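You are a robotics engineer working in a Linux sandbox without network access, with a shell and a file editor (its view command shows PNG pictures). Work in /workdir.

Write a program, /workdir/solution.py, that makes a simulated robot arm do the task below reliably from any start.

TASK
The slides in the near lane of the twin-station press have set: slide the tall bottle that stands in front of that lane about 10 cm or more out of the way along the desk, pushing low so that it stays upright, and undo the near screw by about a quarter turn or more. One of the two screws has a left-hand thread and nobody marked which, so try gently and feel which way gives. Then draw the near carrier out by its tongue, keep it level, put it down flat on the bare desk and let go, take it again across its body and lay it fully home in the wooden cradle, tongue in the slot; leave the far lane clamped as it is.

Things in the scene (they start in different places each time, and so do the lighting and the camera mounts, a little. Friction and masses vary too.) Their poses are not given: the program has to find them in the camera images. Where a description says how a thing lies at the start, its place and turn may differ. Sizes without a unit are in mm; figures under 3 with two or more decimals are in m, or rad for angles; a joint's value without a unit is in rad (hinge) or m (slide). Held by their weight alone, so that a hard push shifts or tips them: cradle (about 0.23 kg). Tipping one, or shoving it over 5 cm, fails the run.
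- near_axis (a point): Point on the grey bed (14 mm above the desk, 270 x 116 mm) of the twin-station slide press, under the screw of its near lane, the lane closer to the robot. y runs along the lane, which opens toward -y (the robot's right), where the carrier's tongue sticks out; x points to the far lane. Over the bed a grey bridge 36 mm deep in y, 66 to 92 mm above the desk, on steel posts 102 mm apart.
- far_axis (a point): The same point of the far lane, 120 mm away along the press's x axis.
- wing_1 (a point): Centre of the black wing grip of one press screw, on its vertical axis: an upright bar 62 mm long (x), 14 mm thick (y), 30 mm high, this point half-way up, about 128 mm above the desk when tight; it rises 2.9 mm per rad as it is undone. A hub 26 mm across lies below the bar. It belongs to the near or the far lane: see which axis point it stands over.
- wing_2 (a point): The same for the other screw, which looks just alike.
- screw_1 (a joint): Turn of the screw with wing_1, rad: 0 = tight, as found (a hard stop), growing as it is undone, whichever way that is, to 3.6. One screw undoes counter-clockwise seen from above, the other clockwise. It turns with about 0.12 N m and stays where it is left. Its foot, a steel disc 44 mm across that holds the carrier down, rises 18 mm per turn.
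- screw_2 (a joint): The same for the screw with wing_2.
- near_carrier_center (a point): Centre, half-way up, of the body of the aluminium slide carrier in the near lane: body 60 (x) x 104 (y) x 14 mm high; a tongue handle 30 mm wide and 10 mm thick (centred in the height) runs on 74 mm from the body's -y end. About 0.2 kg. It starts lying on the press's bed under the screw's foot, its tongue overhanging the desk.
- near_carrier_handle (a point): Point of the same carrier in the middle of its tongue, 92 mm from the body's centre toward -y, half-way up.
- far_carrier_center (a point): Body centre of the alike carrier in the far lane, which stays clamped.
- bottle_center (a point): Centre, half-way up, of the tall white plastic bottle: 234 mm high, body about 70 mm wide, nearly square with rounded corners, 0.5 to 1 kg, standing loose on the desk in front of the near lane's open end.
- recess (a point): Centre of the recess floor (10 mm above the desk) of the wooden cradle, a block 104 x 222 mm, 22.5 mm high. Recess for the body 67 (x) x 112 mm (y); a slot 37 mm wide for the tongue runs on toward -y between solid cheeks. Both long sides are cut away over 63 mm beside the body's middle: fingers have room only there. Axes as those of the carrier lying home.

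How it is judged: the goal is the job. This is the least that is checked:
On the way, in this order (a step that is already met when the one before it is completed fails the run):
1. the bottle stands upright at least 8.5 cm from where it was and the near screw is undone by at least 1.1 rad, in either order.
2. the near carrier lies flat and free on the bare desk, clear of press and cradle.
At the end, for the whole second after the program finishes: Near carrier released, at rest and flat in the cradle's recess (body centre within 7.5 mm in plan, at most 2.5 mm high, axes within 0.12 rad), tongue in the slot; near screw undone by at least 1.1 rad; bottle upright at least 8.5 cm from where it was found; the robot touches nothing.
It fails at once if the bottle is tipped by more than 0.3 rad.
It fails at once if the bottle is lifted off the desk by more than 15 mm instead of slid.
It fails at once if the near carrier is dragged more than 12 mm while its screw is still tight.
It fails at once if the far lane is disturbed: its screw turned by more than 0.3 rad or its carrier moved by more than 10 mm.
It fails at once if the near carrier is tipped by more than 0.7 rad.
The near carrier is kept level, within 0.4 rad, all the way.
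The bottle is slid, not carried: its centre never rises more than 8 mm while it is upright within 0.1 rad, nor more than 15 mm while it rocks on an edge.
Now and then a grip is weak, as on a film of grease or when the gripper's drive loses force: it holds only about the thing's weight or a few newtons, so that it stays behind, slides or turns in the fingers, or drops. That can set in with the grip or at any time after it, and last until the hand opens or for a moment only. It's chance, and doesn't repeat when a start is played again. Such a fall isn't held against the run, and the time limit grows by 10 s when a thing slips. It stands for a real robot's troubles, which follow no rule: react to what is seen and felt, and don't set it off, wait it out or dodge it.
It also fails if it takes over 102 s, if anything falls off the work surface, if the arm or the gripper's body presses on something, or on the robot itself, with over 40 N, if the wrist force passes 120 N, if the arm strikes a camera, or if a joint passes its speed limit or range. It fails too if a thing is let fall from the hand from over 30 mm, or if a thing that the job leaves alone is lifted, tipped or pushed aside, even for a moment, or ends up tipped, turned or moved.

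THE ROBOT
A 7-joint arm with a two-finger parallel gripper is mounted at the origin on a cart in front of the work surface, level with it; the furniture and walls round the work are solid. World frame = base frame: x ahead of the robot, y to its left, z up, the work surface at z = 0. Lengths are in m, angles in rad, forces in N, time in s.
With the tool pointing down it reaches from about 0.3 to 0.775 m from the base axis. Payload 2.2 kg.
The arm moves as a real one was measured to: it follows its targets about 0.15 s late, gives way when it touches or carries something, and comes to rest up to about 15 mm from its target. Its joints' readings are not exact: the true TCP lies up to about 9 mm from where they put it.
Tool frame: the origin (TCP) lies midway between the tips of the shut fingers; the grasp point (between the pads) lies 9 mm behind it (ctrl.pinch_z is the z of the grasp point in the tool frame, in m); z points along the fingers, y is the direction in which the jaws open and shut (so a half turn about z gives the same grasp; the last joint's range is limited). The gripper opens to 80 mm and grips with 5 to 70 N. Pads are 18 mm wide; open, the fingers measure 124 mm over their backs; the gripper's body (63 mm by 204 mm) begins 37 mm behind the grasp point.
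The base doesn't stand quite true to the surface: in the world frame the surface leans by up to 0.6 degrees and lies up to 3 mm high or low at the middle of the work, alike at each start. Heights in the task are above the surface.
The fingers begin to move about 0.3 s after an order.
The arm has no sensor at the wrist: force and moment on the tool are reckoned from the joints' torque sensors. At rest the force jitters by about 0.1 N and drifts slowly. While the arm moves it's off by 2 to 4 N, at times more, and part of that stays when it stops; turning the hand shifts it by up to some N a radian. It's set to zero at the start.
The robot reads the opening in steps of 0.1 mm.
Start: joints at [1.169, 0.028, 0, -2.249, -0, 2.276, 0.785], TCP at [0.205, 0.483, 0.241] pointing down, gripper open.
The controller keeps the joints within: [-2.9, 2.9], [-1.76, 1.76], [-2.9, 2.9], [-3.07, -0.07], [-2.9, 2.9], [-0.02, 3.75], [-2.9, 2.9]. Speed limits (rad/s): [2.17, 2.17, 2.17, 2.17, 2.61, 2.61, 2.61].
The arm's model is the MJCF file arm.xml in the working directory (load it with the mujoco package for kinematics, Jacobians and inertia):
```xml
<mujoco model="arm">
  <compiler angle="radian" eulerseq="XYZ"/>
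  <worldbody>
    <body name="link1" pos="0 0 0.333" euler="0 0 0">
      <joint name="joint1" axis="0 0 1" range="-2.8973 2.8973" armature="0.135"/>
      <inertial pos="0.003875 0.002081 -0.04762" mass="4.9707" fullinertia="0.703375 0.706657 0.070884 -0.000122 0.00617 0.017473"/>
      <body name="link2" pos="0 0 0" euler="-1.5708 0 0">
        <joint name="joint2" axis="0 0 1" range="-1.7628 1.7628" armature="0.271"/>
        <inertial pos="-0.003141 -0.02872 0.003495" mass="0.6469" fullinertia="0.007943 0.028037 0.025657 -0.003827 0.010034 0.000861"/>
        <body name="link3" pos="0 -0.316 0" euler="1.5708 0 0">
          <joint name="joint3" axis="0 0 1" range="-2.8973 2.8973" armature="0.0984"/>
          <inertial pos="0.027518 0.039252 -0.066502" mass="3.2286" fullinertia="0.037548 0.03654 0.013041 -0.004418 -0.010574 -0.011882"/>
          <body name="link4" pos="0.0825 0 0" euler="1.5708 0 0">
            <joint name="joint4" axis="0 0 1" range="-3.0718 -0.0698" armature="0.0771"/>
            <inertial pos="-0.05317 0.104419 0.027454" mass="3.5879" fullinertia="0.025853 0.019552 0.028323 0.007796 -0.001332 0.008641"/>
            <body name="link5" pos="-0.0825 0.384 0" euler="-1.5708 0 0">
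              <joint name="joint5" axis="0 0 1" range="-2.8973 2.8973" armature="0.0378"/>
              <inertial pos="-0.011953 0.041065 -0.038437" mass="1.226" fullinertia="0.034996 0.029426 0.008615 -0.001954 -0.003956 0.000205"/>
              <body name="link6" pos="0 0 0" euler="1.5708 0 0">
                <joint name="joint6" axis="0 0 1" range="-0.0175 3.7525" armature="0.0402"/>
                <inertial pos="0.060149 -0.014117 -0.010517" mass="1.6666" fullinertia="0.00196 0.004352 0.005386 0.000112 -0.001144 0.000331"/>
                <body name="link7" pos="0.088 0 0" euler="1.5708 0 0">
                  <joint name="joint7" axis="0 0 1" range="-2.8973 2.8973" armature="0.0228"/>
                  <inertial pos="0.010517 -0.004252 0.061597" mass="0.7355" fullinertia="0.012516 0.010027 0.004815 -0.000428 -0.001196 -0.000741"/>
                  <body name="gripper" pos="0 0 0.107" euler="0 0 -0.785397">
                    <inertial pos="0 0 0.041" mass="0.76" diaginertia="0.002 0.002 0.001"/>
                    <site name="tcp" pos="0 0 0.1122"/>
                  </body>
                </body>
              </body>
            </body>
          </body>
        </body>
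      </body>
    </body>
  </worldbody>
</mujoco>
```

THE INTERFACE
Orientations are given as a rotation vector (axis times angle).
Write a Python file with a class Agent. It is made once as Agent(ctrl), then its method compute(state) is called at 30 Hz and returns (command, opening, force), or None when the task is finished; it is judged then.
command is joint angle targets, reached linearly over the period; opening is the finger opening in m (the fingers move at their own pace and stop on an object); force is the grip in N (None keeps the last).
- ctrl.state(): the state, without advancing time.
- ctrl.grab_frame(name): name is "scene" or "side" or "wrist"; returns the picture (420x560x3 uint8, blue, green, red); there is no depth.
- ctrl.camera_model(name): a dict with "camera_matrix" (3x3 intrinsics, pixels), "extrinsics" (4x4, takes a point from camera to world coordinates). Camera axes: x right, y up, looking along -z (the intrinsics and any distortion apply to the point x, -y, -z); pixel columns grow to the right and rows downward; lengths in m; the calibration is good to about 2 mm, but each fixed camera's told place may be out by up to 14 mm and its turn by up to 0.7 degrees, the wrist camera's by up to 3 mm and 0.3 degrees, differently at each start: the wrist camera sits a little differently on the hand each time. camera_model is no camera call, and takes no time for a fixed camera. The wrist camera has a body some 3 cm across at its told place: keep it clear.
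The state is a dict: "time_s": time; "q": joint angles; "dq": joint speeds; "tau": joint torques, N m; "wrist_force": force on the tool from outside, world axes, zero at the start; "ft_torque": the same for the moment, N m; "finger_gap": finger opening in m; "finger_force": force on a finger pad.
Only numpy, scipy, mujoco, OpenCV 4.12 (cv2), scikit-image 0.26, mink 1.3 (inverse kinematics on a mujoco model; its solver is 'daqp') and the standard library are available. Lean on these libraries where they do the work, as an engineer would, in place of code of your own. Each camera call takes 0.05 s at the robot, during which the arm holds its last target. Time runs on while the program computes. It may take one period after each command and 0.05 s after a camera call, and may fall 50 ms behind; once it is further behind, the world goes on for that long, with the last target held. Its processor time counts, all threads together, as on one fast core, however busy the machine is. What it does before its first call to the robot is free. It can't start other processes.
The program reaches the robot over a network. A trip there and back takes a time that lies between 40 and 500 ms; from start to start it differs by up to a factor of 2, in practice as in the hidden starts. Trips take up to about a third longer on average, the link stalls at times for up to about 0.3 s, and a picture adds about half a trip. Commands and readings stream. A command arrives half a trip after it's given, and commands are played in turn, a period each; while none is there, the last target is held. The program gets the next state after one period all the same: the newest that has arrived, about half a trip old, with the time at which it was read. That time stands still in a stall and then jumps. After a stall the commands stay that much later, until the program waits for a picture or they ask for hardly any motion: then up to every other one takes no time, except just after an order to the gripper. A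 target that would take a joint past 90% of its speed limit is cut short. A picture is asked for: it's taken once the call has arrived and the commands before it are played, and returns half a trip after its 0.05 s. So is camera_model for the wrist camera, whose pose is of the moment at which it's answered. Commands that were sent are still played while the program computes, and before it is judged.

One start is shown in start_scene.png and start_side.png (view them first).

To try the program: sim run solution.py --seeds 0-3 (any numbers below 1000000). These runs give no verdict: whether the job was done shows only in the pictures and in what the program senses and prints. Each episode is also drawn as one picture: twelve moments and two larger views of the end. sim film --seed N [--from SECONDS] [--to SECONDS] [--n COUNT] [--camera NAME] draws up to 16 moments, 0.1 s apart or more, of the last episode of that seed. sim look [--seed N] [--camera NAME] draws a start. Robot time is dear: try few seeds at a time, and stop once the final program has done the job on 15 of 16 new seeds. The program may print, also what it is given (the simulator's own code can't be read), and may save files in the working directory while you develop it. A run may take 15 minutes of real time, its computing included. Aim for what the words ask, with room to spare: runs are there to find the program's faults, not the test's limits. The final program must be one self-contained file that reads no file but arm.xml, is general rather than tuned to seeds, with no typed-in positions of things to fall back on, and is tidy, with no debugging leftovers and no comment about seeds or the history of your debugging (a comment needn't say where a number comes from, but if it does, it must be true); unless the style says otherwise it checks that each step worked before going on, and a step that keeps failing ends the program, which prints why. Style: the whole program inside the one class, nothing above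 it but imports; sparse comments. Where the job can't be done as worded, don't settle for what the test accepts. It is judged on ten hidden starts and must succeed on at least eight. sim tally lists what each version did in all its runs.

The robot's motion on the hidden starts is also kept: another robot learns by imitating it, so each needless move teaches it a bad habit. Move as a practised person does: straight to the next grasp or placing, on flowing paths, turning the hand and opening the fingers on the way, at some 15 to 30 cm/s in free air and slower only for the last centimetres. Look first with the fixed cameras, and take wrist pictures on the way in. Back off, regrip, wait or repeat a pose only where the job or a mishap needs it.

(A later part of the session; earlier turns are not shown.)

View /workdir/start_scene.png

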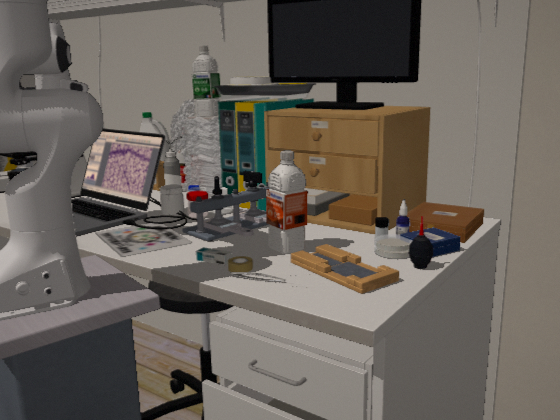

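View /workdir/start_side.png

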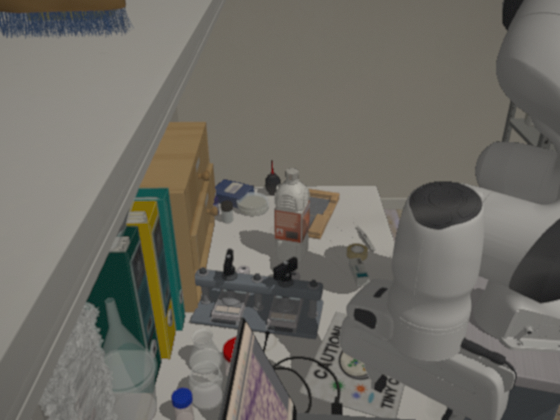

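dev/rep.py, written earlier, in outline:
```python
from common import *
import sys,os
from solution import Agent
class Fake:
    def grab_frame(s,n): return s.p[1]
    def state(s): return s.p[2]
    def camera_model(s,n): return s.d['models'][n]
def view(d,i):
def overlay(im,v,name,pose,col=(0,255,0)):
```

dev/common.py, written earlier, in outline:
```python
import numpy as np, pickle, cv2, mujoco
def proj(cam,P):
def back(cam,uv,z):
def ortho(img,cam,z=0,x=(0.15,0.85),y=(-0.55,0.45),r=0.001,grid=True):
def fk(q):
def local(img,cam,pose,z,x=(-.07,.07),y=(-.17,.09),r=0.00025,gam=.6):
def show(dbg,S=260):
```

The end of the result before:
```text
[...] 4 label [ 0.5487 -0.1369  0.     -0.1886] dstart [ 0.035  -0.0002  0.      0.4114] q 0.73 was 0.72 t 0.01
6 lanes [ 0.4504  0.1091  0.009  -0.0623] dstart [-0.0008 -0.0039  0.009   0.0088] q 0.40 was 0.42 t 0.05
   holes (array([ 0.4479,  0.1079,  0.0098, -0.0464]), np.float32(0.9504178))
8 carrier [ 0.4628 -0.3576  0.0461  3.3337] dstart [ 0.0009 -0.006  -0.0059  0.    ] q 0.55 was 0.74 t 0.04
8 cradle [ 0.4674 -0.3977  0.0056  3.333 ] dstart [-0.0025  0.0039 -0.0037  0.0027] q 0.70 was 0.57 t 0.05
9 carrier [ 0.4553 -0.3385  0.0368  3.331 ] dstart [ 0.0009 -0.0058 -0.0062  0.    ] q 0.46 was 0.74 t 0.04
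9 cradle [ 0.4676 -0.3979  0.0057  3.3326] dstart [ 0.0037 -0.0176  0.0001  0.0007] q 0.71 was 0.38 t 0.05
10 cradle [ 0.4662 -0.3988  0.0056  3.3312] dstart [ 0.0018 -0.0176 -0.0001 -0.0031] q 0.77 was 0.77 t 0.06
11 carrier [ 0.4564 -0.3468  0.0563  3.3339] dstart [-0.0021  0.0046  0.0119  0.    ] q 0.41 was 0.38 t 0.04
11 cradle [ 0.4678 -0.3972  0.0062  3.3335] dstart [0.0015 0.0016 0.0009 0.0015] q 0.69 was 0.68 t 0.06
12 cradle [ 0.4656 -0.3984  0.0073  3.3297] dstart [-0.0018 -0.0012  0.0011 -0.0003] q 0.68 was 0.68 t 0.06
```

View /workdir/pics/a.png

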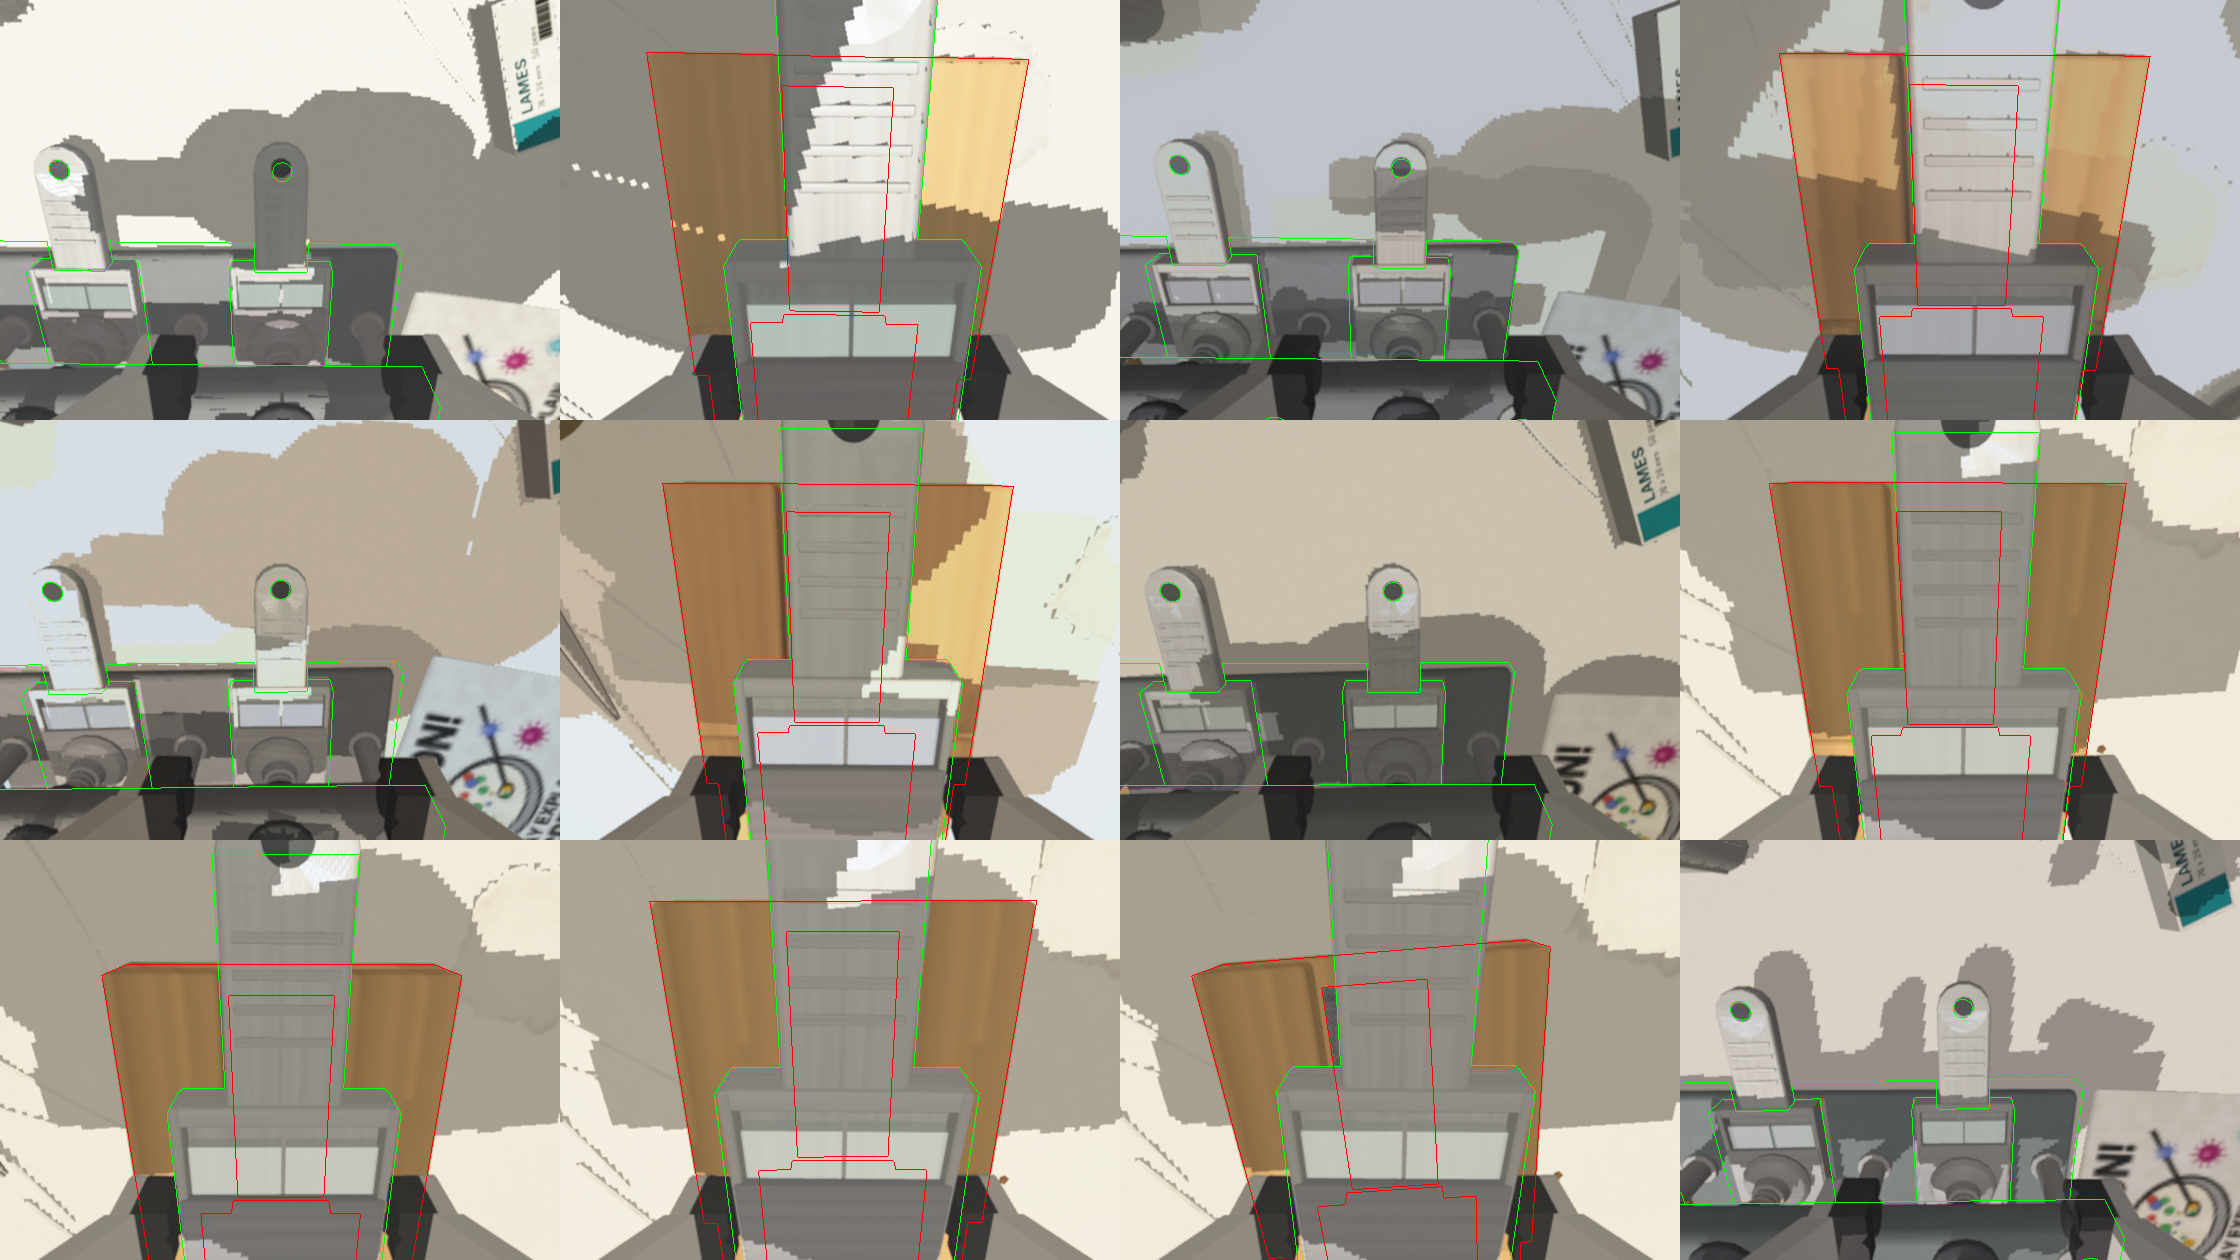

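```bash
cd /workdir; cat > dev/c2.py <<'E'
from rep import *
box=lambda x0,x1,y0,y1,z0,z1:np.array([(x, y, z) for x in (x0, x1) for y in (y0, y1) for z in (z0, z1)])/1000
def disc(r,x,y,z0,z1): return np.array([(*p,z) for p in (x,y)+r*A.heading(np.arange(12)*np.pi/6).T for z in (z0,z1)])/1000
bolts=[p for x in (-60,60) for p in ((disc(11.5,x,0,92,93.5),-.5),(disc(8,x,0,93.5,100),1))]
A.shapes['A']=('dark',bolts)
ims=[]
for k,z in ((0,4),(1,0),(3,3.7),(4,4.9),(5,3.8),(6,4.8),(7,4)):
    d=load(k);f={x[2]:x for x in d['fits'] if x[2]!='cradle' or x[0]<4};o=[]
    if k==0: d['mount'][:3,3]-=[-.0042,.0025,-.0013]
    w=f['wing'];v=view(d,w[0]);st=np.r_[w[6][:2],0,f['press'][6][3]]
    pa,q=A.fit(v,'A',[st],.012,free_height=True,size=360);print(k,z,'bolts',pa,round(q,2),'wing',A.fit(v,'wing',[w[6]],.012,free_height=True)[0],end=' ')
    im=(255*(d['pics'][w[0]][1]/255.)**.6).astype('u1');raw=im.copy();overlay(im,v,'A',pa);ims+=[cv2.resize(x[150:290,100:480],None,fx=2.4,fy=2.4,interpolation=2) for x in (raw,im)]
    c=f['cradle'];print('cradle z',A.fit(view(d,c[0]),'cradle',[c[6]],.03,free_height=True)[0][2].round(4),end=' ')
    if 'lanes' in f:
        l=f['lanes'];v=view(d,l[0]);print('holeglass',A.find_carrier(v,A.find_tongue(v,[np.r_[l[6][:2],.018,l[6][3]]],.015),.15,True)-[0,0,.014,0],end='')
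    print()
tile(ims,2)
E
python dev/c2.py
```

View /workdir/pics/a.png

```text
0 4 bolts [ 0.4514  0.1242  0.0003 -0.0134] 0.75 wing [ 0.4503  0.1234 -0.0015  1.4467] cradle z 0.0016 holeglass [ 0.452   0.1243 -0.0006 -0.0124]
1 0 bolts [0.4601 0.132  0.0021 0.1114] 0.75 wing [0.4591 0.1311 0.001  1.6752] cradle z 0.0035 
3 3.7 bolts [0.4508 0.0895 0.0017 0.0377] 0.69 wing [0.4497 0.0884 0.     1.57  ] cradle z 0.0018 holeglass [0.451  0.0885 0.0001 0.0305]
4 4.9 bolts [0.4664 0.091  0.0024 0.0751] 0.77 wing [0.4659 0.0903 0.0006 2.2118] cradle z -0.0008 holeglass [ 0.4675  0.0911 -0.0011  0.0703]
5 3.8 bolts [0.457  0.1358 0.0014 0.0752] 0.78 wing [0.4555 0.1345 0.     1.5553] cradle z -0.0021 holeglass [0.4537 0.1346 0.0028 0.0742]
6 4.8 bolts [ 0.4686  0.0933  0.002  -0.0488] 0.72 wing [0.467  0.0929 0.0007 1.2691] cradle z 0.0003 holeglass [ 0.469   0.0923 -0.0002 -0.0608]
7 4 bolts [ 0.453   0.1132  0.0014 -0.0743] 0.76 wing [ 0.4508  0.1122 -0.0004  1.1139] cradle z 0.001 holeglass [ 0.45    0.1099  0.0013 -0.0657]
```

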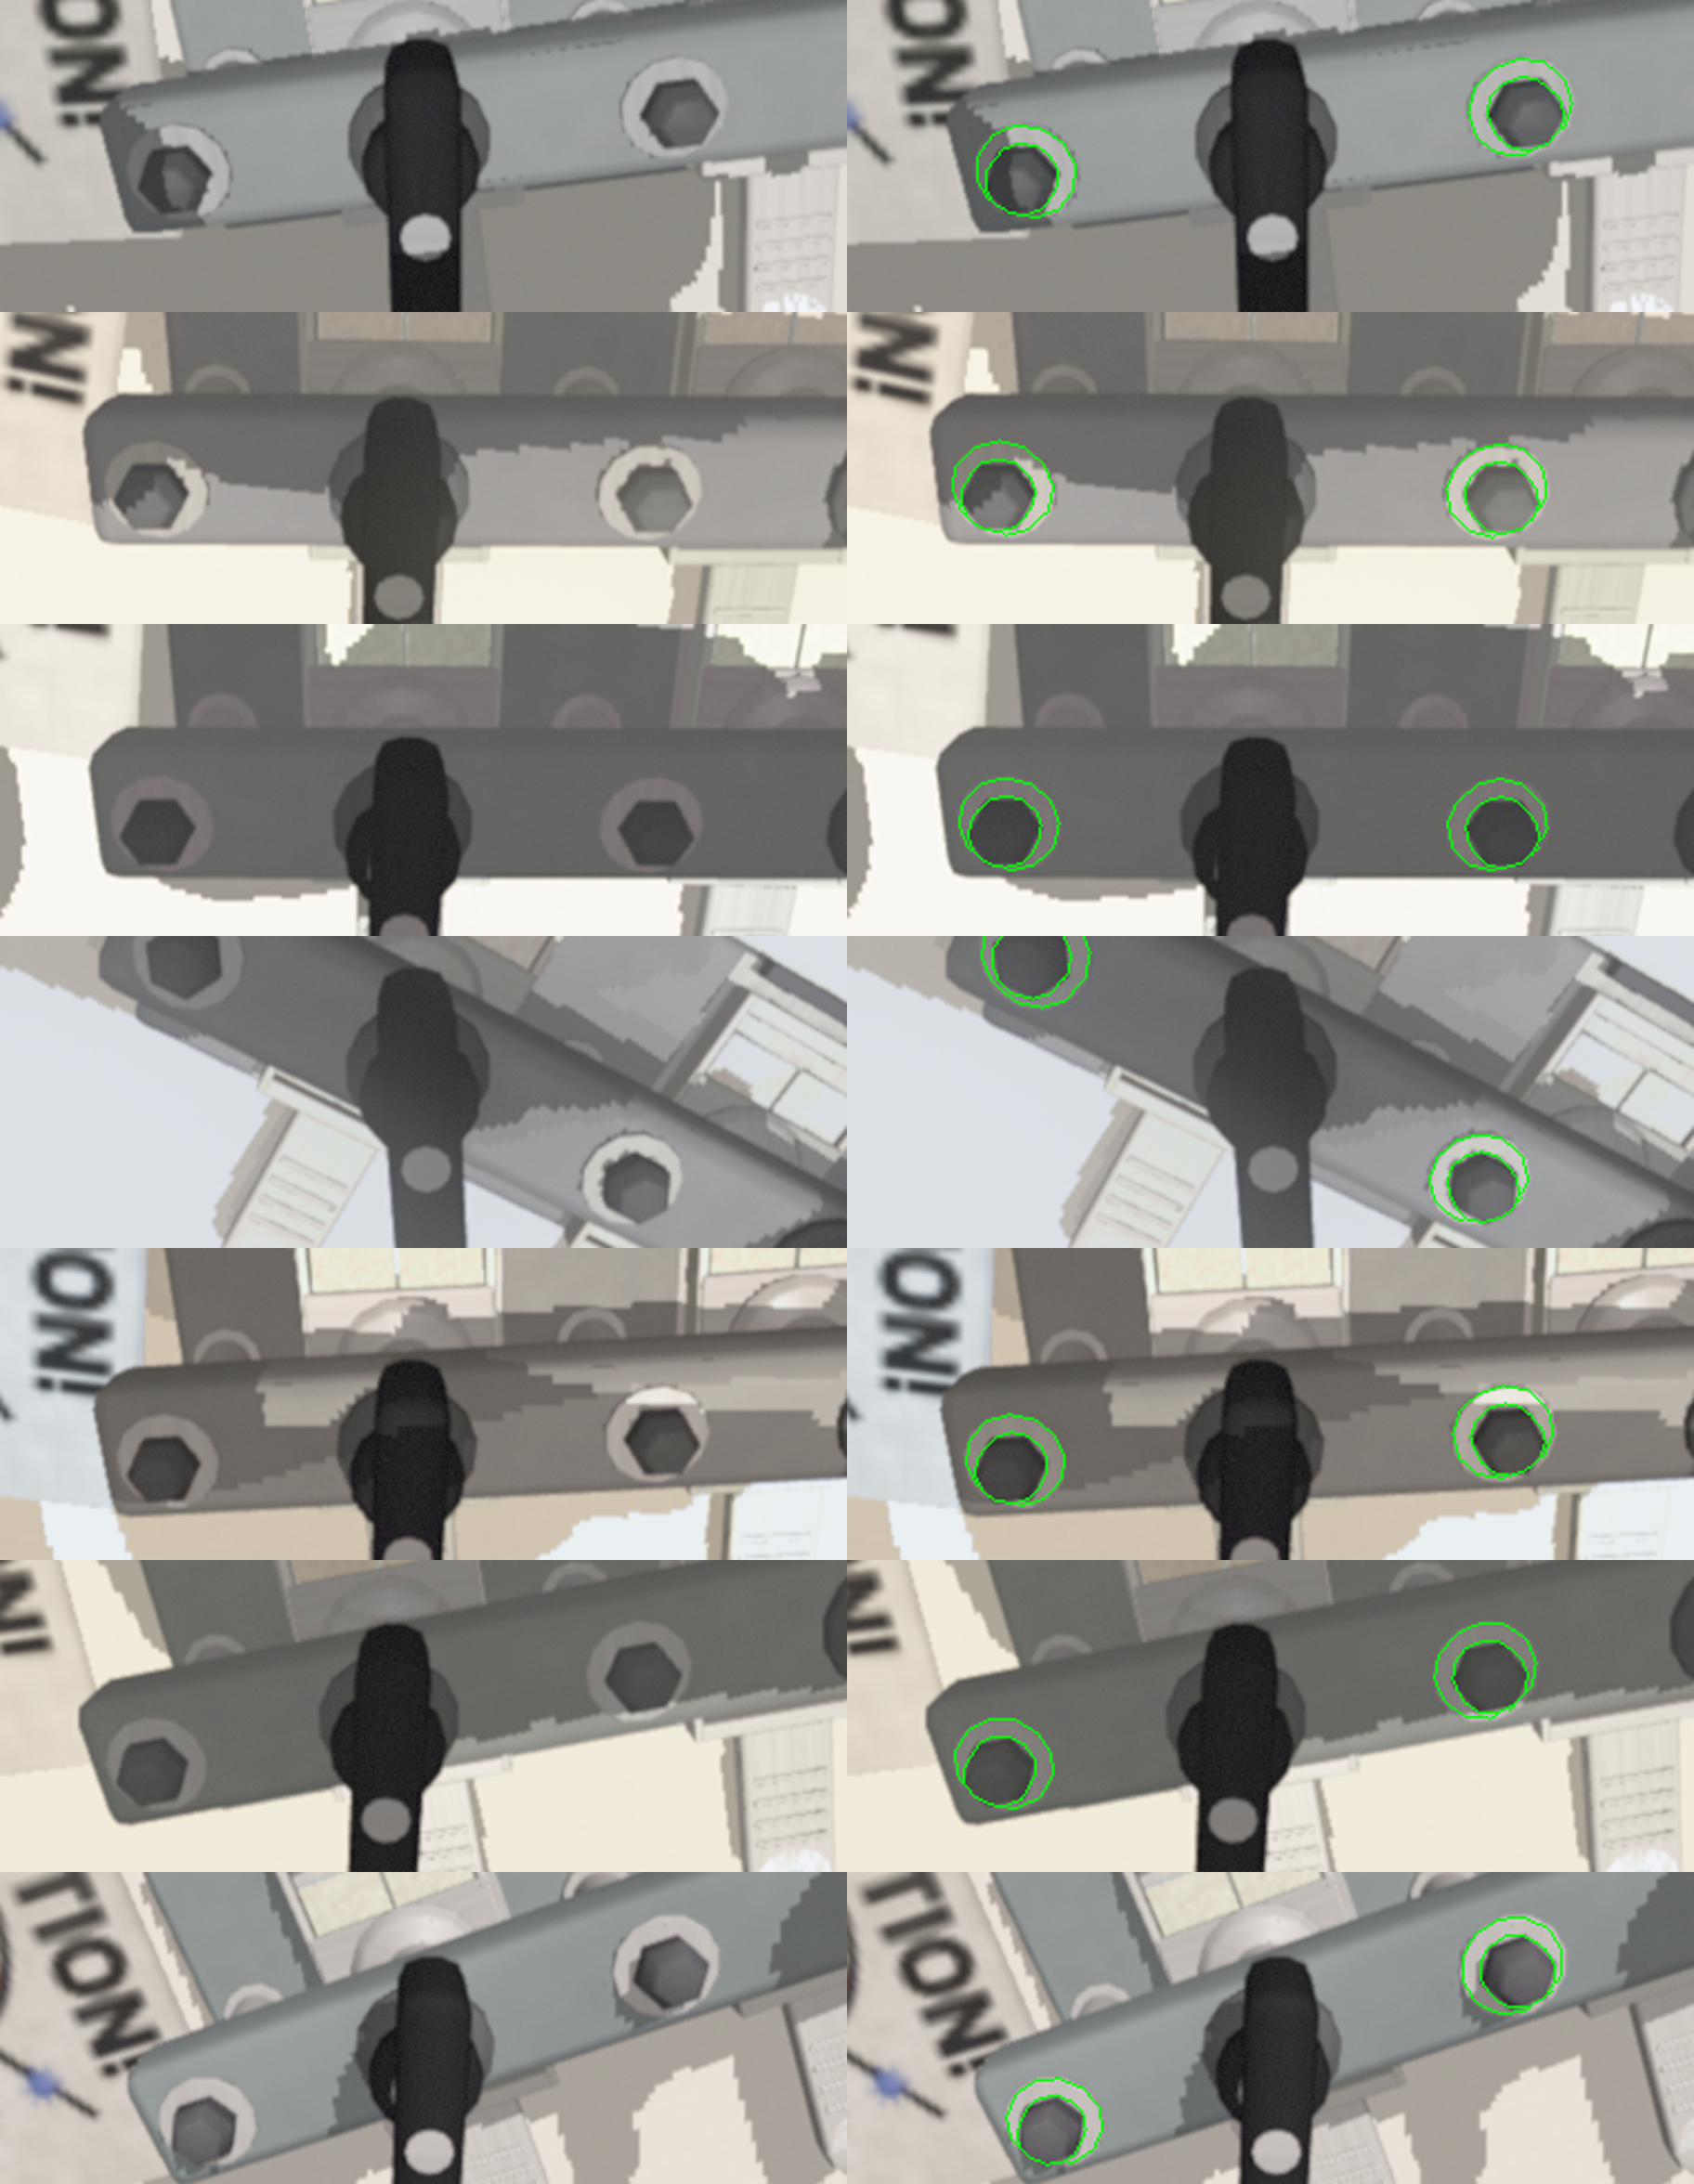

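```bash
cd /workdir; cat > dev/c2.py <<'E'
from common import *
from scipy.optimize import least_squares
log,pics=pickle.load(open('/workdir/data/p0.pkl','rb'))
sc,sd,w=pics[0][2],pics[1][2],pics[5][2]
true=np.array([.4807,-.108,0])
for c,b in ((sc,[.5164,-.0789,0]),(sd,[.4771,-.074,0])):
    ray=np.array(b)+[0,0,.105]-c['extrinsics'][:3,3];s=true-b;c['extrinsics'][:3,3]+=s-ray*(ray@s)/(ray@ray)
w['extrinsics'][:3,3]+=[.0042,.0025,0]
def tri(*obs):
    r=least_squares(lambda p:np.concatenate([proj(c,p)-uv for c,uv in obs]),[.6,0,.1]);return r.x,r.fun.round(1)
print('knob',tri((sc,(310.5,171.5)),(sd,(201.5,208.3)),(w,(209,26))))
print('drawer right top',tri((sc,(372,158)),(sd,(201.5,162))))
print('base right',tri((sc,(374,233)),(sd,(204,224))))
print('bulb tip',tri((sc,(417,212)),(sd,(261.5,159.5))),'bulb',tri((sc,(416.5,248)),(sd,(262.5,182))))
E
python dev/c2.py
```

```text
knob (array([ 0.6674, -0.0371,  0.153 ]), array([ 1.1,  1. , -0.6, -0.9, -0.2,  0.3]))
drawer right top (array([ 0.7248, -0.1921,  0.1954]), array([-0.6,  1.2, -0.5, -1.4]))
base right (array([ 0.7354, -0.1926,  0.0042]), array([-0.3,  0.4, -0.3, -0.5]))
bulb tip (array([ 0.6286, -0.4022,  0.1132]), array([-0.2,  0.3, -0.2, -0.5])) bulb (array([ 0.628 , -0.4046,  0.0361]), array([ 0.1, -0.1,  0.1,  0.1]))
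```

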